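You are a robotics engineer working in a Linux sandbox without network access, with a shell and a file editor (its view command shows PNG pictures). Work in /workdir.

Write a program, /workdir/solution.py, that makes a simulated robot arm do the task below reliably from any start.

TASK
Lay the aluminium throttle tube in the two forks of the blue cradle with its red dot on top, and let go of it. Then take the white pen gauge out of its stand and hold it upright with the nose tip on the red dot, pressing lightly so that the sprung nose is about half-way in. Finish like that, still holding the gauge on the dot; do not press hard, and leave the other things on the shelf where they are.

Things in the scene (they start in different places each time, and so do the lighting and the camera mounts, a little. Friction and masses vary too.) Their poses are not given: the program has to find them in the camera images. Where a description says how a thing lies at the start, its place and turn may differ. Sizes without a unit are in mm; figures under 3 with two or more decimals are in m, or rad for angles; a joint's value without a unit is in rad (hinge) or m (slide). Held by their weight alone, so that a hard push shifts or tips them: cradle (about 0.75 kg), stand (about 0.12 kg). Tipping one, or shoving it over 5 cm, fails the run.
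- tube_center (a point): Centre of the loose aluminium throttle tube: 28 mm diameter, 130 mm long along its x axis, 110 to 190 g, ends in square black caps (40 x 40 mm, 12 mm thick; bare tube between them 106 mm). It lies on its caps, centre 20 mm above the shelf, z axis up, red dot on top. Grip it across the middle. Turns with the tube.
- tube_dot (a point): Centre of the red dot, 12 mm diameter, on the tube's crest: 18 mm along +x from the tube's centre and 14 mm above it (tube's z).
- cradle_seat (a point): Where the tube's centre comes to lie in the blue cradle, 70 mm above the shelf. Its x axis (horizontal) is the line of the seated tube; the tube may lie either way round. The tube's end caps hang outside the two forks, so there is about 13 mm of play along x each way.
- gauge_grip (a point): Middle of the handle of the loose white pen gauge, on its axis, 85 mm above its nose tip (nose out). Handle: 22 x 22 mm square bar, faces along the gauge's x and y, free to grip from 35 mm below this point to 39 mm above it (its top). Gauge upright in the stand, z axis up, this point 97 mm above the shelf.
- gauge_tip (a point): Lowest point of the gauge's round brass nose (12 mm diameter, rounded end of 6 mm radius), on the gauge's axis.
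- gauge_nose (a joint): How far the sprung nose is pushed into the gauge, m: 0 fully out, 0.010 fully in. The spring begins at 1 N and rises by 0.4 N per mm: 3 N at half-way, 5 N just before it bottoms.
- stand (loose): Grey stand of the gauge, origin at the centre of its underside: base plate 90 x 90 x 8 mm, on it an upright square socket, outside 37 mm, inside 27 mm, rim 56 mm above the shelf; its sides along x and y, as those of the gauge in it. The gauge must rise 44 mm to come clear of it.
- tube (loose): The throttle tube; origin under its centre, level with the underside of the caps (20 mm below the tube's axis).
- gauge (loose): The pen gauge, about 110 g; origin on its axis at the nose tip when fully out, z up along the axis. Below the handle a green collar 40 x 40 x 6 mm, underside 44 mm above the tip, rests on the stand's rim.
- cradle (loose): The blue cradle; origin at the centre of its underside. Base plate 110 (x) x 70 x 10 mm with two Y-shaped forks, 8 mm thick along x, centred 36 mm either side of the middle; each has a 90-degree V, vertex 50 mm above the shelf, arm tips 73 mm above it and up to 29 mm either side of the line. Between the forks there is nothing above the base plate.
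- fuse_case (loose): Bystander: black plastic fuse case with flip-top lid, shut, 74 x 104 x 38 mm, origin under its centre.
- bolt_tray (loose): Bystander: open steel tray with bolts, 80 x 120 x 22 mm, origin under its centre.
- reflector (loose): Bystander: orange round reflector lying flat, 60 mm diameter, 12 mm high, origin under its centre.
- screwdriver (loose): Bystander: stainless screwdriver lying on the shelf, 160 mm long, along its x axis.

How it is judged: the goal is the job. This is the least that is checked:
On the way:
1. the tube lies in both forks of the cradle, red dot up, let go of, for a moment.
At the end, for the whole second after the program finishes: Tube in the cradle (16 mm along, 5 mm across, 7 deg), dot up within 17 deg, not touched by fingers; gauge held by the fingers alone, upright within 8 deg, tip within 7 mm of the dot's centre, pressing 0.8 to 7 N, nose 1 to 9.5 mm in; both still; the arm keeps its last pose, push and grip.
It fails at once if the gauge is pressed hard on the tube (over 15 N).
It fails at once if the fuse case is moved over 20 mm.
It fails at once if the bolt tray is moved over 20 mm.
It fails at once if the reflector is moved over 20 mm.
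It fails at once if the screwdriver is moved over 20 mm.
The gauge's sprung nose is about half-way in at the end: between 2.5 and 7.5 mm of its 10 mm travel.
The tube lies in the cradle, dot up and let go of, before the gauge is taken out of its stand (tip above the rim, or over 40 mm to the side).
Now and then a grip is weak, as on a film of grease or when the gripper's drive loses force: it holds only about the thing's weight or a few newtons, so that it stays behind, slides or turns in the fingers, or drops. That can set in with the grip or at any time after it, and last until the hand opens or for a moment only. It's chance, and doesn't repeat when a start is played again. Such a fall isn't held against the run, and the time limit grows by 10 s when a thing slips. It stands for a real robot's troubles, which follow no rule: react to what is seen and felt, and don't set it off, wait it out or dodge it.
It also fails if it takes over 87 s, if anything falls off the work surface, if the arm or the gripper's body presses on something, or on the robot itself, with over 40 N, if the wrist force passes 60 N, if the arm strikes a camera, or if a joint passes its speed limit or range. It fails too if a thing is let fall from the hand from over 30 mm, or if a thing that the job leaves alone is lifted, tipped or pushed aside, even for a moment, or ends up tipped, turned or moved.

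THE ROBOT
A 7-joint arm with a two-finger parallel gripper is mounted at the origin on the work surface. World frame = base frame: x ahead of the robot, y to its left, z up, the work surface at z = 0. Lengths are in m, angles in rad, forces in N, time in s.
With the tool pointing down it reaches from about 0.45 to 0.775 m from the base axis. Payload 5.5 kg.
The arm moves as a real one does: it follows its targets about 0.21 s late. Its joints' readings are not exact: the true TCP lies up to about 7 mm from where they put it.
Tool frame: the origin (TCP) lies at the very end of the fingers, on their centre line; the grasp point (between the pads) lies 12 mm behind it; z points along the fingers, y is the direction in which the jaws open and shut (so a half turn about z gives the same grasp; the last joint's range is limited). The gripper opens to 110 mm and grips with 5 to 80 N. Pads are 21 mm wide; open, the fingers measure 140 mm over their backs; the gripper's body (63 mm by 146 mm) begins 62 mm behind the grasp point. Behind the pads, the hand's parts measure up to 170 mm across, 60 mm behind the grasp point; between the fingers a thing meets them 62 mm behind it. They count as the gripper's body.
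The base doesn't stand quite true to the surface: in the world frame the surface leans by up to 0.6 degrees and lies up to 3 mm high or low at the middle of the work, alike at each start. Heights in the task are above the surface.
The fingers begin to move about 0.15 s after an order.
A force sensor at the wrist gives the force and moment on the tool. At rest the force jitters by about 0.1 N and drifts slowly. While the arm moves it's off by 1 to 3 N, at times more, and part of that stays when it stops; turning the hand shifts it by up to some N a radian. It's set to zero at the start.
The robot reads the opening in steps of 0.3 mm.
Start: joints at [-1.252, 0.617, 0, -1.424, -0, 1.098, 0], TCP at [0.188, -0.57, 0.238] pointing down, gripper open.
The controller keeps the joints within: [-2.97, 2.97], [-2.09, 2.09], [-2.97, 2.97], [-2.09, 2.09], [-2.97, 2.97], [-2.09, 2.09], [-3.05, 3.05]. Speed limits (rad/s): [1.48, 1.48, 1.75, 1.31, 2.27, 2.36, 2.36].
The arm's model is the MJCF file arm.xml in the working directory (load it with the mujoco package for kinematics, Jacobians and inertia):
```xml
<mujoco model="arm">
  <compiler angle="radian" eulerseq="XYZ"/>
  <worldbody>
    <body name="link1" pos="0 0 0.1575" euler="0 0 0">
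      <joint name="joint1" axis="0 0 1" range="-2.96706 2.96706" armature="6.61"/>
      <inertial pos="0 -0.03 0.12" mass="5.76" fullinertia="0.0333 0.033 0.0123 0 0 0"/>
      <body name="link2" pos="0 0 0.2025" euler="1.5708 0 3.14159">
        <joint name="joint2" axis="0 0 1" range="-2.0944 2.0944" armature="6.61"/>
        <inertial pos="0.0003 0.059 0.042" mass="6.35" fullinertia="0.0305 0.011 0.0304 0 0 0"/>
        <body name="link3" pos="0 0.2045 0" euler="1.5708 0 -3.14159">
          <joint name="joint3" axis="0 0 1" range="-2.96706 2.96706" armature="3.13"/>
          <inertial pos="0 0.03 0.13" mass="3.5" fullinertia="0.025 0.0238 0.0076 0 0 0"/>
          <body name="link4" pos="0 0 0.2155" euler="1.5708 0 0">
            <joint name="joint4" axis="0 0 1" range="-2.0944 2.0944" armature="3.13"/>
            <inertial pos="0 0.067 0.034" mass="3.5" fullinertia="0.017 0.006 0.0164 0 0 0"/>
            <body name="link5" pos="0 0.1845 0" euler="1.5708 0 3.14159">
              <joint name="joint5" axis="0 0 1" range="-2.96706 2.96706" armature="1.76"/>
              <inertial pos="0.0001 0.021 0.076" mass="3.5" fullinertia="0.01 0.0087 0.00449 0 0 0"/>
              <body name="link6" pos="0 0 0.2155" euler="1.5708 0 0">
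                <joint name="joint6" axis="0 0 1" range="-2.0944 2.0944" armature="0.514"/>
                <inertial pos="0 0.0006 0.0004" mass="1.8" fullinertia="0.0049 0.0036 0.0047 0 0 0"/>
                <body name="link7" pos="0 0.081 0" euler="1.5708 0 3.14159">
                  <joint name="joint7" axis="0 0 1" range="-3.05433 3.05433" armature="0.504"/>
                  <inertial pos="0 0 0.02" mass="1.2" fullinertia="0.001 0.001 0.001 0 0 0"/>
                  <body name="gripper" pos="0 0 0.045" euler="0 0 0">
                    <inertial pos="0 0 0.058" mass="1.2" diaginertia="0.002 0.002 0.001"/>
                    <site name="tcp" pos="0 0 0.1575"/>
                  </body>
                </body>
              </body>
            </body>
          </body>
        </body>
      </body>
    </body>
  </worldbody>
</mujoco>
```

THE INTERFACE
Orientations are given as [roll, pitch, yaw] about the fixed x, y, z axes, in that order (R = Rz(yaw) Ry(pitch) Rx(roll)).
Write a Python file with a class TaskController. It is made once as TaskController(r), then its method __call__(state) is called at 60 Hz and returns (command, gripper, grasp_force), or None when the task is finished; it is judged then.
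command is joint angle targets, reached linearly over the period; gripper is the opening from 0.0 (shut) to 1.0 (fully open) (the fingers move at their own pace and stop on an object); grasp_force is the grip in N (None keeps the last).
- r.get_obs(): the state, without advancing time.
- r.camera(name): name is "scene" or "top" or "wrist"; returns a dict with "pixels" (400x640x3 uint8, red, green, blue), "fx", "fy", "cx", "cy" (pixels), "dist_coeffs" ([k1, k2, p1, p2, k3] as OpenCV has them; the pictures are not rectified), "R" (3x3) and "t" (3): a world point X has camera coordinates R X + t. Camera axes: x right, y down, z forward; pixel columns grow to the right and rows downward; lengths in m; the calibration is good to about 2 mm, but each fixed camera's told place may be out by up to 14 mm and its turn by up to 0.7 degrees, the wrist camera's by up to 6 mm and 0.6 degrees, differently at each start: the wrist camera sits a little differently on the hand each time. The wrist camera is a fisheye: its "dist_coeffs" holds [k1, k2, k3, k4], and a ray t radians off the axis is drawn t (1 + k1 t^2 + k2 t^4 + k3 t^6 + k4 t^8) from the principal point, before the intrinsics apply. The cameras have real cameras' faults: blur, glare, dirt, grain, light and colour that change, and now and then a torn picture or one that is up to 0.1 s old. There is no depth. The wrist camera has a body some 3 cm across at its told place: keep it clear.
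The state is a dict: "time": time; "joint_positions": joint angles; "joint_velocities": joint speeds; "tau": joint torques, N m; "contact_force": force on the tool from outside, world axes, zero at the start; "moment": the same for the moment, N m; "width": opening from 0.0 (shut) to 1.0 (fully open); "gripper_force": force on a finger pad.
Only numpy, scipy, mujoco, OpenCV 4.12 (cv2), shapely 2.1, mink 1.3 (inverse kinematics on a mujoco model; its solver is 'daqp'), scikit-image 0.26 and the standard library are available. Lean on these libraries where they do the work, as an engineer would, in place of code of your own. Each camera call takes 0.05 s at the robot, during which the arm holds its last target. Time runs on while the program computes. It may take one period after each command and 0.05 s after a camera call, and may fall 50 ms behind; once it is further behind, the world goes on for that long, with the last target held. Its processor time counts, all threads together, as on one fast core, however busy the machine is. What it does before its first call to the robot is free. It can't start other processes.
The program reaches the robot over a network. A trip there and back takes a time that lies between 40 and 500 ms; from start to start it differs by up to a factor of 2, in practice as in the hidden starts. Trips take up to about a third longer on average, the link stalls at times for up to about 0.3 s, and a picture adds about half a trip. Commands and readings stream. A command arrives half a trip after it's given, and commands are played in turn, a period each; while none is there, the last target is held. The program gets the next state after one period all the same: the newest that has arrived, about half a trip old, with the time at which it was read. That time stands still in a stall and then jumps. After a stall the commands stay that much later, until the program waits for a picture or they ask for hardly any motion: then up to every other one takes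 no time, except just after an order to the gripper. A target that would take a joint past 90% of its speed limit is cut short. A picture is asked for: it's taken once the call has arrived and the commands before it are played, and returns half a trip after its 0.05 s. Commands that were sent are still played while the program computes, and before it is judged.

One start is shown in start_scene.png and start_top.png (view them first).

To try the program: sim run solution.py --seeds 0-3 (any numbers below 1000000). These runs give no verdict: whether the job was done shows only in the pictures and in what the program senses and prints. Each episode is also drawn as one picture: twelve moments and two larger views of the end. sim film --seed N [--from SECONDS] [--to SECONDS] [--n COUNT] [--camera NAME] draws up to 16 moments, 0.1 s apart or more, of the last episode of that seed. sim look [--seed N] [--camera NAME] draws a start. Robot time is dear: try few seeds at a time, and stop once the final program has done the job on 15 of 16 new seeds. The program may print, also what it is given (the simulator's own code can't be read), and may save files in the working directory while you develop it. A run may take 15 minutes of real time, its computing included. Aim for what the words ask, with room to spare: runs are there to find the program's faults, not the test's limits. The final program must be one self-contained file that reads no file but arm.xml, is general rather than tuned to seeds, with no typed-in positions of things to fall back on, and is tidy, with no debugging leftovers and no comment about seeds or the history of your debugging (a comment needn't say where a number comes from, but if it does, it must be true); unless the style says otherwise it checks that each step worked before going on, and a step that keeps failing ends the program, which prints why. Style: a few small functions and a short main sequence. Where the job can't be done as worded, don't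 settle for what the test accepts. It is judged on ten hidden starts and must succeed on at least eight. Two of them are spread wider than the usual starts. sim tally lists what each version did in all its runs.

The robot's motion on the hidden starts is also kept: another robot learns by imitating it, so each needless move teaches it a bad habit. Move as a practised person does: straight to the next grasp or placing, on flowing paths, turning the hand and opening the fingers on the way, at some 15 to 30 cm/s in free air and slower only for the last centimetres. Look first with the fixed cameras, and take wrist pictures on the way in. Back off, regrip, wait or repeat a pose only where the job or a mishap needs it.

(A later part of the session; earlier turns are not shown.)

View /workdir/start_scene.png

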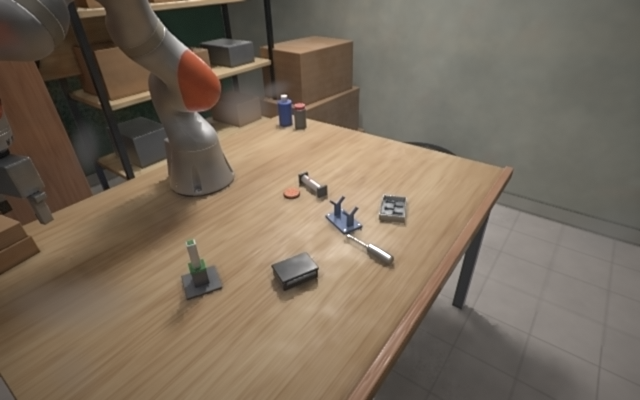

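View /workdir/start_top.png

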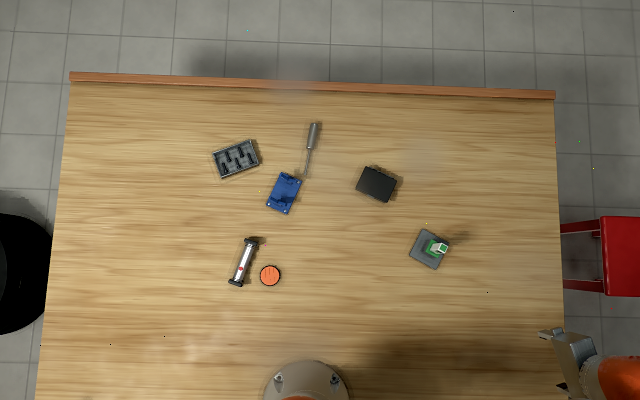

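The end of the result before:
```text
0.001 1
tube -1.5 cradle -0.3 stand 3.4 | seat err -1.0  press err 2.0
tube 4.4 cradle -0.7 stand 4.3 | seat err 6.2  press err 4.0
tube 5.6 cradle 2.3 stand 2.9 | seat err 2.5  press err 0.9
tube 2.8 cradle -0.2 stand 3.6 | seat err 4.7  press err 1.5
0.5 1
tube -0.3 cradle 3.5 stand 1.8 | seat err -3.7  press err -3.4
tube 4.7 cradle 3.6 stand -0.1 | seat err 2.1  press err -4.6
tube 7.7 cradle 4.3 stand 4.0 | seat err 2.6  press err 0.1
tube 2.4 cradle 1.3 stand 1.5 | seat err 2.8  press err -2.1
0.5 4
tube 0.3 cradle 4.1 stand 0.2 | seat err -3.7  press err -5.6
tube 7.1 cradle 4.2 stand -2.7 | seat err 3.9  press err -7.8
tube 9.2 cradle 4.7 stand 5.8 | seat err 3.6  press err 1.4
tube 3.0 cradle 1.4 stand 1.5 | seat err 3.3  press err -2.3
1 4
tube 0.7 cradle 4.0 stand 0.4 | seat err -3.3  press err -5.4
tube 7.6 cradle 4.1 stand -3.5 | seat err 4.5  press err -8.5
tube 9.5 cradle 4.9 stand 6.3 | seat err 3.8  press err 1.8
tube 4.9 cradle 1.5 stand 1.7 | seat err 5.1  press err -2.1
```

```bash
cd /workdir; cat > solution.py <<'E'
"""Lay the throttle tube in its cradle, red dot up, then hold the pen gauge lightly on the dot.

The top camera gives rough places. On each way in, one wrist picture gives the exact pose, by fitting
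the edges of the known shapes. Heights of contact are felt. Poses are 4x4 matrices in the world frame;
the steps are generators that yield once per control period.
"""
import itertools
from collections import namedtuple

import cv2
import mink
import mujoco
import numpy as np
from numpy.linalg import inv, norm
from scipy.spatial.transform import Rotation
from shapely import LineString, Point

cv2.setNumThreads(1)

MM, DEG, DT = 1e-3, np.pi / 180, 1 / 60


class Failure(Exception):
    """The job cannot go on."""


class Setback(Exception):
    """A step went wrong for the named thing and can be tried again."""

    def __init__(self, name, why):
        super().__init__(f"the {name} {why}")
        self.name = name


# ---------------------------------------------------------------- poses

def pose(xyz=(0, 0, 0), rotvec=(0, 0, 0)):
    T = np.eye(4)
    T[:3, :3], T[:3, 3] = Rotation.from_rotvec(rotvec).as_matrix(), xyz
    return T


def turn(x=0, y=0, z=0):
    return pose(rotvec=(x, y, z))


def raised(T, dz):
    return pose((0, 0, dz)) @ T


def upright(T, z=None):
    """T with its heading kept but no tilt, optionally put at height z."""
    return pose((*T[:2, 3], T[2, 3] if z is None else z), (0, 0, np.arctan2(T[1, 0], T[0, 0])))


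def spun(T, ways):
    return [T @ turn(z=2 * np.pi * k / ways) for k in range(ways)]


def gap(A, B):
    """Distance and angle between two poses."""
    return norm((A - B)[:3, 3]), Rotation.from_matrix(A[:3, :3].T @ B[:3, :3]).magnitude()


def apply(T, points):
    return np.asarray(points) @ T[:3, :3].T + T[:3, 3]


def unit(v):
    return v / (norm(v, axis=-1, keepdims=True) + 1e-12)


# ---------------------------------------------------------------- shapes

WOOD, BLUE, GREEN, RED = (190, 155, 110), (40, 75, 145), (55, 150, 70), (180, 50, 55)
WHITE, GREY, BLACK, ALU, STEEL = (175, 175, 170), (100, 105, 105), (40, 40, 40), (160, 160, 165), (90, 85, 80)

Part = namedtuple("Part", "pose half colour cylinder")


def box(centre, size, colour, roll=0, cylinder=False):
    """A box in mm, turned about x by roll degrees, or the cylinder along x that fills it."""
    return Part(pose(np.multiply(centre, MM), (roll * DEG, 0, 0)), np.multiply(size, MM / 2), colour, cylinder)


def fork(x):
    return [box((x, 0, 28), (8, 12, 36), BLUE)] + [box((x, s * 11.5, 55.85), (8, 40.5, 8), BLUE, s * 45) for s in (-1, 1)]


def finger(side):
    return [box((0, side * 1.5, -13), (21, 3, 26), BLACK), box((0, side * 8.75, -45), (21, 11.5, 90), STEEL)]


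SHAPES = {  # the tube and its dot have their origin at the tube's centre
    "tube": [box((x, 0, 0), (12, 39, 39), BLACK) for x in (-59, 59)] + [box((0, 0, 0), (106, 28, 28), ALU, cylinder=True)],
    "dot": [box((18, 0, 13.6), (10.5, 10.5, 1), RED)],
    "cradle": [box((0, 0, 5), (110, 70, 10), BLUE)] + fork(-36) + fork(36),
    "gauge": [box((0, 0, 87), (22, 22, 74), WHITE), box((0, 0, 124.5), (16, 16, 2), GREEN),
              box((0, 0, 47), (40, 40, 6), GREEN), box((0, 0, 32), (22, 22, 24), WHITE)],
    "stand": [box((0, 0, 4), (90, 90, 8), GREY), box((0, 0, 32), (37, 37, 48), GREY)],
    "palm": [box((0, 0, -113.1), (57, 132.5, 63.8), STEEL)],
    "left": finger(1),
    "right": finger(-1),
}
BOX_EDGES = np.array([(a, b) for a, b in itertools.combinations(itertools.product((-1, 1), repeat=3), 2)
                      if np.sum(np.not_equal(a, b)) == 1])

TUBE_RADIUS, DOT = 14 * MM, (18 * MM, 0, 14 * MM)
WIDTH = {"tube": 28 * MM, "gauge": 22 * MM}
HOME = {"tube": ("cradle", pose((0, 0, 70 * MM))), "gauge": ("stand", pose((0, 0, 12 * MM)))}
LYING = {"tube": pose((0, 0, 20 * MM)),  # the gauge lies on its collar and its top end, nose towards +x
         "gauge": pose((62 * MM, 0, 25.5 * MM), (0, -96.7 * DEG, 0))}


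def parts_of(poses):
    return [part._replace(pose=T @ part.pose) for name, T in poses.items() for part in SHAPES[name]]


def colours_of(parts):
    """The parts' colours, and last, for index -1, that of the shelf."""
    return np.array([part.colour for part in parts] + [WOOD], float)


def cast(parts, eye, points):
    """Index of the part first met on each ray from eye through a point (-1: none), and the distance to it."""
    rays, distances = unit(points - eye).T, []
    for part in parts:
        R, half = part.pose[:3, :3], part.half[:, None]
        start, way = ((eye - part.pose[:3, 3]) @ R)[:, None], R.T @ rays + 1e-12
        middle, spread = -start / way, half / np.abs(way)
        if part.cylinder:
            flat = np.sum(way[1:] ** 2, axis=0)
            middle[1:] = -np.sum(start[1:] * way[1:], axis=0) / flat
            square = middle[1] ** 2 - (np.sum(start[1:] ** 2) - half[1] ** 2) / flat
            spread[1:] = np.sign(square) * np.sqrt(np.abs(square))
        enter, leave = np.max(middle - spread, axis=0), np.min(middle + spread, axis=0)
        distances.append(np.where((0 < enter) & (enter <= leave), enter, np.inf))
    nearest = np.min(distances, axis=0)
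    return np.where(np.isfinite(nearest), np.argmin(distances, axis=0), -1), nearest


def in_sight(parts, eye, points):
    return cast(parts, eye, points)[1] > norm(points - eye, axis=1) - 0.5 * MM


def lines_of(part, eye):
    """End points of a box's edges, or of a cylinder's outline as seen from eye."""
    if not part.cylinder:
        return apply(part.pose, BOX_EDGES * part.half)
    _, y, z = apply(inv(part.pose), eye)
    angles = np.arctan2(z, y) + np.array([-1, 1]) * np.arccos(min(1, part.half[1] / np.hypot(y, z)))
    return apply(part.pose, np.array([[(x, np.cos(a), np.sin(a)) for x in (-1, 1)] for a in angles]) * part.half)


def touches(poses, others):
    """Whether a corner of the one set of shapes lies in or next to a part of the other."""
    a, b = parts_of(poses), parts_of(others)
    return any((np.abs(apply(inv(p.pose) @ q.pose, BOX_EDGES * q.half)) < p.half + 3 * MM).all(axis=-1).any()
               for p, q in [*itertools.product(a, b), *itertools.product(b, a)])


# ---------------------------------------------------------------- vision

def features(rgb):
    """Brightness (weighed low, as shadows change it), blueness, greenness, and a hue that shading leaves alone."""
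    r, g, b = rgb[..., 0], rgb[..., 1], rgb[..., 2]
    return np.stack([0.17 * (r + g + b), 0.87 * b - 0.5 * r, 0.82 * g - 0.5 * r - 0.29 * b,
                     250 * (b - r) / (b + r + 30)], axis=-1)


def colour_step(pairs):
    """The step in features between pairs of colours. Metal and white may show any brightness: go by hue there."""
    alu, white, black = ((pairs == colour).all(axis=2).any(axis=0) for colour in (ALU, WHITE, BLACK))
    return np.subtract(*features(pairs)) * np.where(((alu | white) & ~black)[:, None], (0, 0, 1, 1), (1, 1, 1, 0))


def sample(image, uv):
    return cv2.remap(image, uv.astype(np.float32), None, cv2.INTER_LINEAR, borderMode=cv2.BORDER_REPLICATE)


def extrinsics(shot):
    return np.vstack([np.c_[shot["R"], shot["t"]], (0, 0, 0, 1)])


class View:
    """A picture, balanced to the shelf's colour. T takes world points to the camera; hand holds the hand's poses."""

    def __init__(self, shot, T, hand):
        self.shot, self.T, self.hand, self.eye = shot, T, hand, inv(T)[:3, 3]
        self.pixels = cv2.GaussianBlur(shot["pixels"], (0, 0), 0.7)
        wood = np.median(self.pixels[90:260:4, 200:440:4], axis=(0, 1))
        self.features = features(self.pixels * np.float32(WOOD / (wood + 1)))
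        smooth = cv2.GaussianBlur(self.features, (0, 0), 0.8)
        self.slopes = [cv2.Sobel(smooth, -1, *axis, ksize=1, scale=0.5) for axis in ((1, 0), (0, 1))]

    def project(self, points):
        p, shot, k = apply(self.T, points), self.shot, self.shot["dist_coeffs"]
        r = np.hypot(p[..., 0], p[..., 1]) + 1e-12
        t, k = (np.arctan2(r, p[..., 2]), k) if len(k) == 4 else (r / p[..., 2], (k[0], k[1], k[4]))
        scale = t * np.polyval([*k[::-1], 1], t * t) / r
        return p[..., :2] * scale[..., None] * (shot["fx"], shot["fy"]) + (shot["cx"], shot["cy"])


def outline(view, poses, others, frame, spacing):
    """The visible colour edges of the poses: pixels, normals, colour steps, and their motion with frame's six axes."""
    own = parts_of(poses)
    parts = own + parts_of({**view.hand, **others})
    a, b = np.concatenate([lines_of(part, view.eye) for part in own]).transpose(1, 0, 2)
    count = np.rint(norm(np.cross(b - a, unit(a - view.eye)), axis=1) / spacing).astype(int)
    line = np.repeat(np.arange(len(a)), count)
    share = (np.arange(len(line)) - (np.cumsum(count) - count)[line] + 0.5) / count[line]
    points, along = a[line] + share[:, None] * (b - a)[line], unit(b - a)[line]
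    across = unit(np.cross(along, points - view.eye))
    sides = cast(parts, view.eye, np.r_[points + 0.3 * MM * across, points - 0.3 * MM * across])[0].reshape(2, -1)
    step = colour_step(colours_of(parts)[sides])
    keep = in_sight(parts, view.eye, points) & ((0 <= sides) & (sides < len(own))).any(axis=0) & (norm(step, axis=1) > 30)
    points, axes = points[keep], frame[:3, :3].T[:, None]
    motions = np.concatenate([[along[keep], across[keep]], axes + 0 * points, np.cross(axes, points - frame[:3, 3])])
    uv = view.project(points)
    flow = (view.project(points + 1e-5 * motions) - uv) / 1e-5
    normal = unit(flow[0])[:, ::-1] * (1, -1)
    return uv, normal * np.sign(np.sum(normal * flow[1], axis=1))[:, None], unit(step[keep]), flow[2:]


def moved(poses, frame, delta):
    """The poses after a shift delta[:3] and a turn delta[3:] in the given frame."""
    T = frame @ pose(delta[:3], delta[3:]) @ inv(frame)
    return {name: T @ P for name, P in poses.items()}


def search(view, poses, others, frame, grid):
    """The poses that best match the picture's edges, among the shifts and turns in grid (six lists)."""
    shifts, best = np.array(list(itertools.product(*grid[:3]))), (-np.inf, poses)
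    for turns in itertools.product(*grid[3:]):
        turned = moved(poses, frame, np.r_[0, 0, 0, turns])
        uv, normal, step, flow = outline(view, turned, others, frame, 5 * MM)
        if len(uv) < 8:
            continue
        at = uv + np.tensordot(shifts, flow[:3], 1)
        response = sum(np.einsum("mnc,nc->mn", sample(slope, at), np.float32(n[:, None] * step))
                       for slope, n in zip(view.slopes, normal.T))
        score = np.tanh(response / 8).sum(axis=1) / np.sqrt(len(uv))
        if score.max() > best[0]:
            best = score.max(), moved(turned, frame, np.r_[shifts[score.argmax()], 0, 0, 0])
    return best[1]


def refine(view, poses, others, frame, sigma):
    """Robust least squares onto the nearest edges. Gives the poses and the share of their outline that was found."""
    offsets, delta = np.arange(-5, 5.1, 0.25), np.zeros(6)
    for reach in (3, 3, 2, 1.5, 1.5):
        uv, normal, step, flow = outline(view, moved(poses, frame, delta), others, frame, 2.5 * MM)
        if len(uv) < 16:
            return poses, 0
        profile = np.einsum("nsc,nc->ns", sample(view.features, uv[:, None] + offsets[:, None] * normal[:, None]), step)
        slope, mid = profile[:, 4:] - profile[:, :-4], offsets[2:-2]
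        peak = np.argmax(slope * np.exp(-0.5 * (mid / reach) ** 2), axis=1)
        strength = slope[np.arange(len(uv)), peak]
        hill = np.maximum(slope - 0.5 * strength[:, None], 0) * (np.abs(mid - mid[peak, None]) <= 1.5)
        error = hill @ mid / (hill.sum(axis=1) + 1e-6)
        trust = 0.3 * np.clip(strength / max(np.percentile(strength, 70), 3), 0, 1) ** 2
        A, change = np.einsum("knc,nc->nk", flow, normal), np.zeros(6)
        for _ in range(6):
            weighed = A.T * trust / (1 + ((error - A @ change) / (0.4 * reach)) ** 2) ** 2
            change = np.linalg.solve(weighed @ A + np.diag(sigma ** -2), weighed @ error - delta / sigma ** 2)
        delta += change
    return moved(poses, frame, delta), np.mean((np.abs(error - A @ change) < 1) & (strength > 2.5))


def fit(view, poses, others, frame, doubt):
    """Fit the poses, as one body, to the picture. Doubt: how far off they may be in frame, in mm and degrees."""
    units, steps = np.repeat([MM, DEG], 3), (2, 2, 2, 6, 6, 5)
    grid = [np.arange(-(d // s), d // s + 1) * s * u if d >= 5 else [0] for d, s, u in zip(doubt, steps, units)]
    return refine(view, search(view, poses, others, frame, grid), others, frame, np.minimum(doubt, 5) * units)


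def contrast(colours, ground):
    """How colours differ from the ground's: in brightness, in blue and in green."""
    r, g, b = np.moveaxis(np.log((colours + np.float32(20)) / (ground + np.float32(20))), -1, 0)
    return np.dstack([0.2 * (r + g + b), b - r, 2 * (2 * g - r - b)]).astype(np.float32)


def detect(view, poses, others, area, period):
    """Find shapes that rest anywhere in an area (x0, x1, y0, y1) of the shelf and look alike every period of turn."""
    cell, half, parts = 4 * MM, 21, parts_of(poses)
    ground = np.moveaxis(np.mgrid[area[0]:area[1]:cell, area[2]:area[3]:cell, 0.025:0.026], 0, -1)[:, :, 0]
    plan = sample(view.pixels, view.project(ground))
    plan = contrast(plan, cv2.medianBlur(plan, 55))
    if view.hand or others:
        plan[~in_sight(parts_of({**view.hand, **others}), view.eye, ground.reshape(-1, 3) * (1, 1, 0.2)).reshape(plan.shape[:2])] = 0
    cells = np.mgrid[-half:half + 1, -half:half + 1, 0:1].reshape(3, -1).T * cell
    top = contrast(colours_of(parts)[cast(parts, np.array([0, 0, 3]), cells)[0]].reshape(2 * half + 1, -1, 3), np.array(WOOD))
    yaws, scores, power = np.arange(0, period - 1e-6, 15 * DEG), [], np.sum(plan ** 2, axis=2)
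    for yaw in yaws:
        turned = cv2.warpAffine(top, cv2.getRotationMatrix2D((half, half), yaw / DEG, 1), top.shape[:2])
        near = cv2.dilate(turned.any(axis=2).astype(np.float32), np.ones((7, 7)))
        turned = near[..., None] * (turned - turned[near > 0].mean(axis=0))
        energy = (cv2.filter2D(power, -1, near) + 0.02 * near.sum()) * np.sum(turned ** 2)
        scores.append(sum(cv2.filter2D(plan[..., c], -1, turned[..., c]) for c in range(3)) / np.sqrt(energy))
    k, i, j = np.unravel_index(np.argmax(scores), np.shape(scores))
    T = pose((*ground[i, j, :2], 0), (0, 0, yaws[k]))
    return fit(view, {name: T @ P for name, P in poses.items()}, others, T, (20, 20, 1, 0.3, 0.3, 15))


def with_dot(view, tube, others):
    """The tube's pose set to agree with its red dot, which is taken to be underneath if it is not seen."""
    x, angle = np.mgrid[-32 * MM:32.5 * MM:MM, -np.pi:np.pi:4 * DEG]
    eye = apply(inv(tube), view.eye)
    facing = np.arctan2(-eye[1], eye[2])
    skin = apply(tube, np.dstack([x, -TUBE_RADIUS * np.sin(angle + facing), TUBE_RADIUS * np.cos(angle + facing)]))
    seen = in_sight(parts_of({**view.hand, **others}), view.eye, skin.reshape(-1, 3)).reshape(x.shape)
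    red = -sample(view.features, view.project(skin))[..., 2] * seen * (np.abs(angle) < 75 * DEG)
    blurred = cv2.blur(red, (5, 5))
    peak = np.unravel_index(blurred.argmax(), red.shape)
    if blurred[peak] < 10:
        return tube @ turn(x=np.round(facing / (np.pi / 2) + 2) * np.pi / 2)
    blob = (red > blurred[peak] / 2) & (np.hypot(x - x[peak], TUBE_RADIUS * (angle - angle[peak])) < 12 * MM)
    along, roll = x[blob].mean(), angle[blob].mean() + facing
    if abs(roll - facing) > 40 * DEG:  # partly hidden, so go by the square caps
        roll = np.round(roll / (np.pi / 2)) * np.pi / 2
    return tube @ pose((along - np.sign(along) * DOT[0], 0, 0), (roll, 0, 0)) @ turn(z=np.pi * (along < 0))


# ---------------------------------------------------------------- the arm

JOINT_STEP = 0.7 * DT * np.array([1.48, 1.48, 1.75, 1.31, 2.27, 2.36, 2.36])
FREE, APPROACH, NEAR, CREEP, TURN_RATE = 0.25, 0.15, 0.05, 0.008, 1.1  # m/s, and rad/s
FULL_OPENING, OPENING = 110 * MM, 48 * MM
FIRM, LIGHT = 40, 7  # N; in a light grip the tube slides before it can press hard on the forks
DOWN = turn(y=np.pi)


def to_polar(T):
    """A hand pose as radius, bearing, height, twist, pitch and roll, in which paths sweep round the base."""
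    bearing = np.arctan2(T[1, 3], T[0, 3])
    turns = Rotation.from_matrix((turn(z=-bearing) @ T @ DOWN)[:3, :3]).as_euler("ZYX")
    return np.r_[norm(T[:2, 3]), bearing, T[2, 3], turns]


def from_polar(c):
    return turn(z=c[1]) @ pose((c[0], 0, c[2]), Rotation.from_euler("ZYX", c[3:]).as_rotvec()) @ DOWN


def trajectory(start, legs, blend):
    """Polar poses, one per period, along legs of (pose, speed), with corners and speeds blended over some seconds."""
    corners, times = [to_polar(start)], [0]
    for T, speed in legs:
        corners.append(to_polar(T))
        step = corners[-1] - corners[-2]
        length = norm(step[:3] * (1, (corners[-1][0] + corners[-2][0]) / 2, 1))
        times.append(times[-1] + max(length / speed, norm(step[3:]) / TURN_RATE, DT))
    window, t = np.hanning(blend // DT), np.arange(-blend, times[-1] + blend, DT)
    return np.transpose([np.convolve(np.interp(t, times, c), window / window.sum(), "valid") for c in np.transpose(corners)])


def tcp(configuration):
    return configuration.get_transform_frame_to_world("tcp", "site").as_matrix()


class Robot:
    """Arm, gripper and wrist camera. hand is the sensed pose of the tool, target the commanded one."""

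    def __init__(self, r):
        model = mujoco.MjModel.from_xml_path("arm.xml")
        self.camera = r.camera
        self.sensed, self.command, self.trial = (mink.Configuration(model) for _ in range(3))
        self.reach = mink.FrameTask("tcp", "site", 1.0, 0.5)
        self.elbow = mink.PostureTask(model, cost=[0, 0, 0.02, 0, 0, 0, 0])
        self.elbow.set_target(np.zeros(7))
        self.limits = [mink.ConfigurationLimit(model, min_distance_from_limits=0.02)]
        self.opening, self.grip = FULL_OPENING, FIRM
        self.holding, self.held = None, None  # the name of the thing in the hand, and its pose in the tool frame
        self.felt = []  # height of the hand and upward force on it, per period

    def sense(self, state):
        if not self.felt:
            self.command.update(state["joint_positions"])
        self.sensed.update(state["joint_positions"])
        self.hand, self.width, self.squeeze = tcp(self.sensed), state["width"] * FULL_OPENING, state["gripper_force"]
        self.felt.append((self.hand[2, 3], state["contact_force"][2]))

    @property
    def target(self):
        return tcp(self.command)

    def push(self, periods=3):
        return np.mean(self.felt[-periods:], axis=0)[1]

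    def fingers(self, hand, width):
        return {"palm": hand, "left": hand @ pose((0, width / 2, 0)), "right": hand @ pose((0, -width / 2, 0))}

    def solve(self, configuration, T, rounds=2):
        self.reach.set_target(mink.SE3.from_matrix(T))
        for _ in range(rounds):
            step = mink.solve_ik(configuration, [self.reach, self.elbow], 1, "daqp", 1e-5, limits=self.limits)
            configuration.integrate_inplace(step, 1)

    def can_reach(self, T):
        self.trial.update(self.command.q)
        for c in np.linspace(to_polar(self.target), to_polar(T), 10):
            self.solve(self.trial, from_polar(c))
        self.solve(self.trial, T)
        return max(gap(tcp(self.trial), T)) < 2e-3 and abs(self.trial.q[6]) < 2.9

    def choose(self, options):
        """Of some hand poses, the reachable one that takes the least turning."""
        now = to_polar(self.target)
        for T in sorted(options, key=lambda T: norm((to_polar(T) - now)[3:])):
            if self.can_reach(T):
                return T
        raise Failure("the hand cannot get to where it is needed")

    def tick(self):
        yield
        if self.holding and self.width < WIDTH[self.holding] - 6 * MM:
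            name, self.holding = self.holding, None
            raise Setback(name, "slipped out of the fingers")

    def move(self, legs, blend=0.45, until=lambda: False):
        """Follow the legs, slowing where a joint would get too fast. True if until() cut the move short."""
        path, at, rate = trajectory(self.target, legs, blend), 0, 1
        while at < len(path) - 1:
            if until():
                return True
            at, before = min(at + rate, len(path) - 1), self.command.q
            i = min(int(at), len(path) - 2)
            self.solve(self.command, from_polar(path[i] + (at - i) * (path[i + 1] - path[i])))
            rate = min(1, rate / (np.max(np.abs(self.command.q - before) / JOINT_STEP) + 1e-9))
            yield from self.tick()
        return False

    def travel(self, goal, clear):
        """Go to goal in one arc that keeps the fingertips at the height clear or above on the way."""
        start = self.target
        far = norm((goal - start)[:2, 3]) > 40 * MM
        vias = [raised(T, clear - T[2, 3]) for T in (start, goal) if far and T[2, 3] < clear]
        yield from self.move([(T, FREE) for T in (*vias, goal)], blend=0.8 if far else 0.5)

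    def wait(self, seconds, until=lambda: False):
        for _ in range(round(seconds / DT)):
            if until():
                return True
            yield from self.tick()
        return False

    def settle(self, within):
        yield from self.wait(2, lambda: gap(self.hand, self.target)[0] < within)

    def grasp(self, name, thing, hand):
        """Come in along the fingers to hand and close on the thing. A grip felt to be weak is made anew."""
        back = min(50 * MM, 0.7 * gap(self.target, hand)[0])
        yield from self.move([(hand @ pose((0, 0, -back)), APPROACH), (hand @ pose((0, 0, -back / 5)), APPROACH), (hand, NEAR)])
        yield from self.settle(4 * MM)
        for _ in range(3):
            self.opening, self.grip = 0, FIRM
            firm = yield from self.wait(1.2, lambda: self.squeeze > 0.7 * FIRM and self.width < WIDTH[name] + 2 * MM)
            if abs(self.width - WIDTH[name]) > 3 * MM:
                break
            if firm:
                self.holding, self.held = name, inv(hand) @ thing
                return
            yield from self.release()
        raise Setback(name, "was not gripped")

    def release(self):
        self.holding, self.opening = None, OPENING
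        if not (yield from self.wait(2, lambda: self.width > OPENING - 3 * MM)):
            raise Failure("the fingers do not open")

    def calibrate(self):
        """Find how the wrist camera really sits on the hand, from the hand's outline in its picture."""
        for _ in range(3):
            shot = self.camera("wrist")
            self.told_mount = extrinsics(shot) @ self.hand
            view = View(shot, self.told_mount, {})
            seen, found = fit(view, self.fingers(np.eye(4), self.width), {}, pose(view.eye), (8, 8, 8, 0.4, 0.4, 0.4))
            if found > 0.45:
                self.mount = self.told_mount @ seen["palm"]
                return
        raise Failure("the wrist camera does not show the hand")

    def look(self):
        yield from self.settle(4 * MM)
        shot = self.camera("wrist")
        hand = inv(extrinsics(shot)) @ self.told_mount
        return View(shot, self.mount @ inv(hand), self.fingers(hand, self.width))


# ---------------------------------------------------------------- looking for things

ENOUGH = 0.45  # share of a shape's outline that must be found
WORK_AREA = (0.2, 0.88, -0.6, 0.6)


def home(world, name):
    holder, offset = HOME[name]
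    return world[holder] @ offset


def at_home(world, name):
    """Whether the tube lies in both forks, or the gauge stands in its stand."""
    T, axis = inv(home(world, name)) @ world[name], 0 if name == "tube" else 2
    return (np.abs(T[:3, 3]) < (14 * MM, 6 * MM, 9 * MM)).all() and abs(T[axis, axis]) > np.cos(6 * DEG)


def dot_roll(tube):
    """The turn about the tube's axis that takes the dot from the top to where it is."""
    return np.arctan2(tube[2, 1], tube[2, 2])


def survey(robot):
    """Rough poses of the cradle, the stand with the gauge, and the tube, from the top camera."""
    wanted = [({"cradle": np.eye(4)}, np.pi), ({"stand": np.eye(4), "gauge": HOME["gauge"][1]}, np.pi / 2),
              ({"tube": LYING["tube"]}, np.pi)]
    for _ in range(3):
        shot, world = robot.camera("top"), {}
        view = View(shot, extrinsics(shot), {})
        for poses, period in wanted:
            seen, found = detect(view, poses, world, WORK_AREA, period)
            if found < ENOUGH:
                break
            world.update(seen)
        else:
            return world
    raise Failure(f"the top camera does not show the {next(iter(poses))}")


def in_hand(robot, view):
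    """Poses of the held thing, if any. robot.held is corrected if the thing has slid or turned in the fingers."""
    if not robot.holding:
        return {}
    hand, name = view.hand["palm"], robot.holding
    poses = {n: hand @ robot.held for n in (("tube", "dot") if name == "tube" else (name,))}
    pads = hand @ pose((0, 0, -12 * MM))
    kept, found_kept = fit(view, poses, {}, pads, (1.5, 0.3, 2, 0.3, 0.7, 0.3))
    slid, found_slid = fit(view, poses, {}, pads, (8, 0.3, 14 if name == "tube" else 40, 0.3, 30, 0.3))
    distance, angle = gap(slid[name], kept[name])
    poses = slid if found_slid > found_kept + 0.08 and (distance > 4 * MM or angle > 4 * DEG) else kept
    robot.held = inv(hand) @ poses[name]
    return poses


def sight(robot, world, names, doubt, others=()):
    """Update the named things from a wrist picture, taking another if they do not show well. Gives the view."""
    for _ in range(3):
        view = yield from robot.look()
        hiding = {**{name: world[name] for name in others}, **in_hand(robot, view)}
        seen, found = fit(view, {name: world[name] for name in names}, hiding, world[names[0]], doubt)
        if found > ENOUGH:
            world.update(seen)
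            if "tube" in names:
                world["tube"] = with_dot(view, world["tube"], {k: T for k, T in hiding.items() if k != "cradle"})
            return view
    raise Setback("tube" if names[0] in ("tube", "cradle") else "gauge", "cannot go on: the picture does not show the " + names[0])


def find_again(robot, world, name):
    """Look from above for a thing that got away: it is in its holder or lies on the shelf near by."""
    holder, place = HOME[name][0], world[name][:2, 3]
    robot.opening = OPENING
    yield from robot.travel(robot.choose(spun(pose((*place, 0.15 if name == "tube" else 0.19)) @ DOWN, 24)), 0.17)
    view = yield from robot.look()
    seen, found = fit(view, {holder: world[holder]}, {}, world[holder], (12, 12, 2, 0.3, 0.3, 5))
    world.update(seen if found > ENOUGH else {})
    others = {k: T for k, T in world.items() if k != name}
    doubt = (14, 3, 2, 45, 1, 2) if name == "tube" else (2, 2, 1, 1, 1, 3)
    seen, found = max(fit(view, {name: home(world, name)}, others, home(world, name), doubt),
                      detect(view, {name: LYING[name]}, others, np.repeat(place, 2) + (-0.22, 0.22, -0.22, 0.22), 2 * np.pi),
                      key=lambda result: result[1])
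    if found < ENOUGH:
        raise Setback(name, "is not to be seen")
    world[name] = with_dot(view, seen[name], {}) if name == "tube" else seen[name]


# ---------------------------------------------------------------- the steps

def tube_grips(tube):
    """The two hand poses that grip the tube across its middle from above."""
    return spun(raised(upright(tube), -10.5 * MM) @ DOWN, 2)


def pick_tube(robot, world, first):
    robot.opening, rough = OPENING, world["tube"]
    yield from robot.travel(robot.choose([raised(T, 80 * MM) for T in tube_grips(rough)]), 0.16)
    yield from sight(robot, world, ["tube"], (34, 34, 3, 0.5, 0.5, 5) if first else (12, 12, 4, 18, 18, 5), ["cradle"])
    if first:  # the top camera's error is much the same for all things
        shift = pose((world["tube"] - rough)[:3, 3] * (1, 1, 0.5))
        world.update({name: shift @ world[name] for name in ("cradle", "stand", "gauge")})
    yield from robot.grasp("tube", world["tube"], robot.choose(tube_grips(world["tube"])))


def lower_tube(robot, world, seat, weight):
    """Lower the tube until the forks carry it, let go, and see how it lies."""
    robot.grip = LIGHT
    legs = [(raised(seat, min(35 * MM, (robot.target - seat)[2, 3])), APPROACH), (raised(seat, 7 * MM), 1.5 * NEAR),
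            (raised(seat, -8 * MM), CREEP)]
    yield from robot.move(legs, until=lambda: robot.push() > weight + 4.5)
    tube = robot.hand @ robot.held
    world["tube"] = upright(tube) @ turn(x=dot_roll(tube))
    yield from robot.release()
    yield from sight(robot, world, ["tube"], (3, 2, 3, 18, 0.7, 1.5), ["cradle"])
    if not at_home(world, "tube"):
        raise Setback("tube", "is not in the forks")


def lay_tube(robot, world):
    """Carry the tube to the cradle, which is sighted from beside it, as the tube would hide it from above."""
    side = np.sign(apply(inv(world["cradle"]), robot.hand[:3, 3])[1])
    beside = robot.choose(spun(upright(world["cradle"] @ pose((0, side * 80 * MM, 0)), 0.105) @ DOWN, 2))
    past_gauge = LineString([robot.hand[:2, 3], beside[:2, 3]]).distance(Point(world["gauge"][:2, 3])) < 0.13
    yield from robot.travel(beside, 0.17 if past_gauge else 0.105)
    yield from sight(robot, world, ["cradle"], (20, 20, 3, 0.5, 0.5, 5))
    axis = robot.held[:3, 0] * np.sign(robot.held[0, 0])
    level = pose(robot.held[:3, 3] * (1, 0, 1), (0, -np.arcsin(axis[2]), 0))
    seat = robot.choose([T @ inv(level) for T in spun(upright(home(world, "tube")) @ DOWN, 2)])
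    yield from lower_tube(robot, world, seat, robot.push(6))


def turn_dot_up(robot, world):
    """Grip the seated tube with the hand leaning to the dot's side, and lay it back leaning the other way."""
    tube = world["tube"]
    lean, level = np.clip(dot_roll(tube) / 2, -45 * DEG, 45 * DEG), upright(tube)
    start = robot.choose([level @ turn(x=lean) @ inv(level) @ T for T in tube_grips(tube)])
    end = level @ turn(x=-2 * lean) @ inv(level) @ start
    yield from robot.grasp("tube", tube, start)
    yield from robot.move([(raised(start, 12 * MM), NEAR), (raised(end, 14 * MM), NEAR)])
    yield from robot.settle(2 * MM)
    yield from lower_tube(robot, world, end, robot.push(6))


def pick_standing_gauge(robot, world):
    def grips():
        return spun(upright(world["gauge"] @ pose((0, 0, 73 * MM))) @ DOWN, 4)

    yield from robot.travel(robot.choose([raised(T, 80 * MM) for T in grips()]), 0.155)
    view = yield from sight(robot, world, ["stand", "gauge"], (20, 20, 2, 0.5, 0.5, 5))
    gauge = fit(view, {"gauge": world["gauge"]}, {"stand": world["stand"]}, world["gauge"], (1.5, 1.5, 0.2, 0.3, 0.3, 2))[0]["gauge"]
    world["gauge"] = upright(gauge @ pose((0, 0, 73 * MM))) @ pose((0, 0, -73 * MM))
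    yield from robot.grasp("gauge", world["gauge"], robot.choose(grips()))


def pick_lying_gauge(robot, world):
    """Grip the fallen gauge with the hand leaning over its top end, so that it can then be held upright."""
    others = {k: T for k, T in world.items() if k != "gauge"}

    def grip():
        gauge = world["gauge"]
        frame = pose(apply(gauge, (0, 0, 82 * MM)), (0, 0, np.arctan2(gauge[1, 2], gauge[0, 2])))
        for lean in np.array([42, 34, 26, 18]) * DEG:
            T = frame @ turn(y=lean) @ turn(x=np.pi)
            if not touches(robot.fingers(T, OPENING), others) and all(map(robot.can_reach, (T, raised(T, 0.1)))):
                return T
        raise Failure("the fallen gauge lies where the hand cannot get at it")

    yield from robot.travel(raised(grip() @ pose((0, 0, -50 * MM)), 40 * MM), 0.16)
    yield from sight(robot, world, ["gauge"], (10, 10, 10, 3, 3, 3), others)
    yield from robot.grasp("gauge", world["gauge"], grip())


def nose_model(felt, weight):
    """Height of the hand at which the nose met the tube, and the force reading before it did."""
    z, force = np.transpose(felt)
    heights = np.arange(z.min() - MM, z.max(), 0.1 * MM)[:, None]
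    rest = np.c_[force - np.where(z < heights, 1 + 400 * (heights - z), 0), np.full((len(heights), 8), weight)]
    best = rest.var(axis=1).argmin()
    return heights[best, 0], rest[best].mean()


def press(robot, touch):
    """Lower the gauge from above touch, the hand's pose at first contact, until the nose is half-way in."""
    weight, start = robot.push(6), len(robot.felt)

    def model():
        return nose_model([f for f in robot.felt[start:] if f[0] < touch[2, 3] + 8 * MM] or robot.felt[-1:], weight)

    def half_way():
        return robot.push() > weight + 1 and robot.target[2, 3] < model()[0] - 5 * MM < robot.hand[2, 3] - 0 * MM

    legs = [(raised(touch, 20 * MM), APPROACH), (raised(touch, 6 * MM), 0.7 * NEAR), (raised(touch, -14 * MM), CREEP)]
    yield from robot.move(legs, until=lambda: half_way() or robot.push() > weight + 4.5)
    contact, weight = model()
    for _ in range(3):
        yield from robot.settle(0.3 * MM)
        yield from robot.wait(0.25)
        by_force, by_height = (robot.push(15) - weight - 1) / 400, contact - robot.hand[2, 3]
        depth = (by_force + by_height) / 2 if abs(by_force - by_height) < 2 * MM else by_force
        print(f"nose {by_force / MM:.1f} mm in by force, {by_height / MM:.1f} mm by height")
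        if abs(depth - 5 * MM) < 1.2 * MM:
            return
        yield from robot.move([(raised(robot.target, np.clip(depth - 5 * MM, -3 * MM, 5 * MM)), CREEP)], blend=0.2)
    raise Setback("gauge", "does not press as it should")


def over(robot, point, ways=24):
    """The hand pose that holds the gauge upright with its tip at the given pose."""
    return robot.choose([T @ inv(robot.held) for T in spun(point, ways)])


def hold_on_dot(robot, world):
    above = over(robot, pose(apply(world["tube"], DOT) + (0, 0, 45 * MM)))
    yield from robot.travel(above, above[2, 3] - 8 * MM)
    yield from sight(robot, world, ["tube"], (6, 6, 1.5, 3, 0.5, 1.5), ["cradle"])
    if not at_home(world, "tube") or abs(dot_roll(world["tube"])) > 16 * DEG:
        raise Setback("tube", "no longer lies as it should")
    if robot.squeeze < FIRM / 2 or apply(inv(robot.held), (0, 0, -12 * MM))[2] > 115 * MM:
        raise Setback("gauge", "is not held well")
    gauge = upright(robot.target @ robot.held)
    gauge[:3, 3] = apply(world["tube"], DOT)
    yield from press(robot, gauge @ inv(robot.held))
    held = robot.held
    in_hand(robot, (yield from robot.look()))
    if gap(held, robot.held)[1] > 5 * DEG or robot.squeeze < FIRM / 2:
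        raise Setback("gauge", "has come loose in the fingers")


def put_gauge_back(robot, world):
    """Stand the gauge in its stand again, to be gripped anew."""
    slot = upright(home(world, "gauge"))
    above = over(robot, raised(slot, 0.11), 4)
    yield from robot.travel(above, above[2, 3])
    yield from sight(robot, world, ["stand"], (6, 6, 1.5, 0.3, 0.3, 2))
    slot, weight, robot.grip = over(robot, upright(home(world, "gauge")), 4), robot.push(6), LIGHT
    legs = [(raised(slot, 60 * MM), APPROACH), (raised(slot, 6 * MM), 0.6 * NEAR), (raised(slot, -4 * MM), CREEP)]
    yield from robot.move(legs, until=lambda: robot.push() > weight + 4)
    world["gauge"] = robot.hand @ robot.held
    yield from robot.release()
    yield from robot.move([(robot.target @ pose((0, 0, -70 * MM)), APPROACH)])


def recover(robot, world, name):
    if robot.holding == "tube":
        raise Failure("the cradle is not to be seen")
    if robot.holding == "gauge":
        yield from put_gauge_back(robot, world)
        if name == "gauge":
            return
    yield from find_again(robot, world, name)


def job(robot):
    world, setback = survey(robot), None
    robot.calibrate()
    for attempt in range(6):
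        try:
            if setback:
                yield from recover(robot, world, setback.name)
            if not at_home(world, "tube"):
                yield from pick_tube(robot, world, first=attempt == 0)
                yield from lay_tube(robot, world)
            for _ in range(3):
                if abs(dot_roll(world["tube"])) > 11 * DEG:
                    yield from turn_dot_up(robot, world)
            yield from (pick_standing_gauge if at_home(world, "gauge") else pick_lying_gauge)(robot, world)
            yield from hold_on_dot(robot, world)
            return
        except Setback as error:
            print(f"Setback: {error}.")
            setback = error
            if "slipped" in str(error):
                world[error.name] = robot.hand @ robot.held
    raise Failure("too many setbacks")


class TaskController:
    def __init__(self, r):
        self.robot = Robot(r)
        self.steps = job(self.robot)

    def __call__(self, state):
        self.robot.sense(state)
        try:
            next(self.steps)
        except StopIteration:
            return None
        except Failure as error:
            print(f"Giving up: {error}.")
            return None
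        return self.robot.command.q, self.robot.opening / FULL_OPENING, self.robot.grip
E
python - <<'E'
s=open('/workdir/dev/logtail.py').read()
s=s.replace("T=view.T,poses","T=view.T,hand=view.hand,poses")
s+='''
_wd=with_dot
def with_dot(view,tube,others):
    out=_wd(view,tube,others); print('  t%.1f dot roll %.1f (caps %.1f) shift %.1f'%(view.shot['time'],dot_roll(out)/DEG,dot_roll(tube)/DEG,gap(out,tube)[0]/MM),(out[:3,3]/MM).round(1)); return out
_ih=in_hand
def in_hand(robot,view):
    h=robot.held; out=_ih(robot,view)
    if out: print('  t%.1f held'%view.shot['time'],(robot.held[:3,3]/MM).round(1),'turn %.1f'%(gap(h,robot.held)[1]/DEG))
    return out
'''
open('/workdir/dev/logtail.py','w').write(s)
s=open('/workdir/dev/show.py').read()
s=s.replace("'vis'","'solution'").replace("V.View(f['shot'],f['T'])","V.View(f['shot'],f['T'],f['hand'])")
open('/workdir/dev/show.py','w').write(s)
E
cat > dev/t_top.py <<'E'
from show import *
from solution import *
import time
shot=pickle.load(open('data/p0_1.pkl','rb'))['top']; ws=pickle.load(open('data/p0_1.pkl','rb'))
ims=[]; F=[]; _fit=V.fit
def fit2(*a):
    o=_fit(*a); F.append(round(float(o[1]),2)); return o
V.fit=fit2
for s in range(int(sys.argv[1]),int(sys.argv[2])):
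    class R:
        def camera(n): return {**ws[n],'pixels':cv2.imread(f'looks/{n}_{s}.png')[...,::-1].copy()}
    r=Robot(R); r.sense(ws['st']); t=time.time(); F.clear()
    try:
        w=survey(r); t1=time.time(); r.calibrate(); E=inv(r.told_mount)@r.mount
        print(s,F,round(t1-t,2),round(time.time()-t1,2),(apply(inv(r.mount),(0,0,0))*1e3).round(1))
        v=View(R.camera('top'),extrinsics(shot),{})
        for n in('tube','cradle','gauge'): ims.append(overlay(V,v,{n:w[n]},half=(33,33),k=2,text=str(s)))
    except Failure as e: print(s,e,F)
montage(ims,15)
E
OMP_NUM_THREADS=1 python dev/t_top.py 0 40
```

View /workdir/m.png

```text
0 [1.0, 0.96, 0.89, 0.73] 0.92 0.07 [ -87.    17.7 -135.2]
1 [0.85, 0.99, 0.96, 0.81] 0.86 0.06 [ -85.8   11.9 -136. ]
2 [0.86, 0.95, 0.98, 0.62] 1.14 0.07 [ -88.    16.6 -137.4]
3 [0.9, 0.94, 0.95, 0.68] 0.94 0.07 [ -83.1   15.9 -134.5]
4 [0.81, 0.81, 0.75, 0.69] 0.91 0.06 [ -83.    16.1 -141.2]
5 [0.89, 1.0, 0.84, 0.74] 1.03 0.09 [ -80.    16.9 -139.3]
6 [0.98, 0.97, 0.88, 0.71] 1.19 0.08 [ -83.4   17.4 -133. ]
7 [0.99, 0.95, 0.78, 0.69] 1.08 0.08 [ -83.3   14.  -135.5]
8 [1.0, 0.9, 0.81, 0.6] 1.1 0.08 [ -85.4   13.6 -135.8]
9 [0.74, 0.97, 0.77, 0.69] 1.17 0.09 [ -83.7   17.9 -135. ]
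10 [0.91, 0.96, 0.93, 0.83] 1.22 0.09 [ -87.6   12.  -139.6]
11 [0.73, 0.93, 0.68, 0.62] 1.06 0.1 [ -88.5   17.4 -138.6]
12 [0.99, 1.0, 0.88, 0.72] 1.26 0.09 [ -82.1   15.1 -133.7]
13 [0.81, 0.97, 0.92, 0.65] 1.24 0.09 [ -83.5   18.3 -133.9]
14 [1.0, 0.99, 0.91, 0.76] 1.22 0.09 [ -86.7   16.6 -135.9]
15 [1.0, 0.98, 0.89, 0.7] 1.23 0.09 [ -82.5   10.4 -133.8]
16 [0.83, 0.85, 0.85, 0.73] 1.21 0.09 [ -86.2   14.1 -134. ]
17 [0.98, 0.95, 0.9, 0.64] 1.2 0.09 [ -80.1   14.5 -133.1]
18 [0.89, 0.92, 0.93, 0.69] 1.25 0.09 [ -86.7   16.1 -133.2]
19 [0.86, 0.95, 0.98, 0.75] 1.21 0.09 [ -85.8   12.7 -136.8]
20 [1.0, 0.91, 0.81, 0.68] 1.24 0.09 [ -83.    15.9 -134.8]
21 [1.0, 0.97, 0.89, 0.64] 1.16 0.08 [ -81.8   15.9 -135.1]
22 [1.0, 0.93, 0.82, 0.67] 1.16 0.08 [ -86.1   16.3 -138.4]
23 [0.74, 0.96, 0.91, 0.7] 1.15 0.08 [ -84.1   15.8 -132.2]
24 [0.99, 0.98, 0.93, 0.89] 1.17 0.08 [ -80.6   11.3 -138.8]
25 [0.82, 0.92, 0.89, 0.73] 1.14 0.08 [ -87.1   12.  -136.4]
26 [0.9, 0.89, 0.99, 0.69] 1.14 0.08 [ -88.1   14.3 -135.7]
27 [0.93, 0.94, 0.86, 0.67] 1.14 0.09 [ -83.4   18.9 -138.1]
28 [0.57, 0.93, 0.9, 0.62] 1.17 0.08 [ -81.8   13.3 -138.4]
29 [1.0, 0.97, 0.83, 0.78] 1.15 0.08 [ -86.8   16.2 -134.2]
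30 [1.0, 0.97, 0.95, 0.77] 1.05 0.07 [ -88.2   15.6 -139.1]
31 [0.92, 0.88, 0.91, 0.61] 1.04 0.06 [ -81.1   19.8 -136.4]
32 [1.0, 0.99, 0.79, 0.82] 1.15 0.06 [ -83.8   14.4 -134.7]
33 [1.0, 0.97, 0.85, 0.75] 1.05 0.07 [ -79.2   15.8 -137.8]
34 [0.85, 0.9, 0.98, 0.77] 1.03 0.06 [ -87.6   12.2 -136.1]
35 [1.0, 1.0, 0.96, 0.73] 1.07 0.08 [ -88.    17.2 -140.6]
36 [1.0, 0.92, 0.93, 0.66] 1.03 0.07 [ -83.7   18.1 -138.9]
37 [1.0, 0.93, 0.85, 0.68] 1.08 0.08 [ -86.    13.9 -140.1]
38 [0.93, 1.0, 0.88, 0.59] 1.19 0.08 [ -86.5   16.8 -135.3]
39 [0.84, 0.99, 0.97, 0.79] 1.12 0.08 [ -81.7   17.8 -137.3]
```

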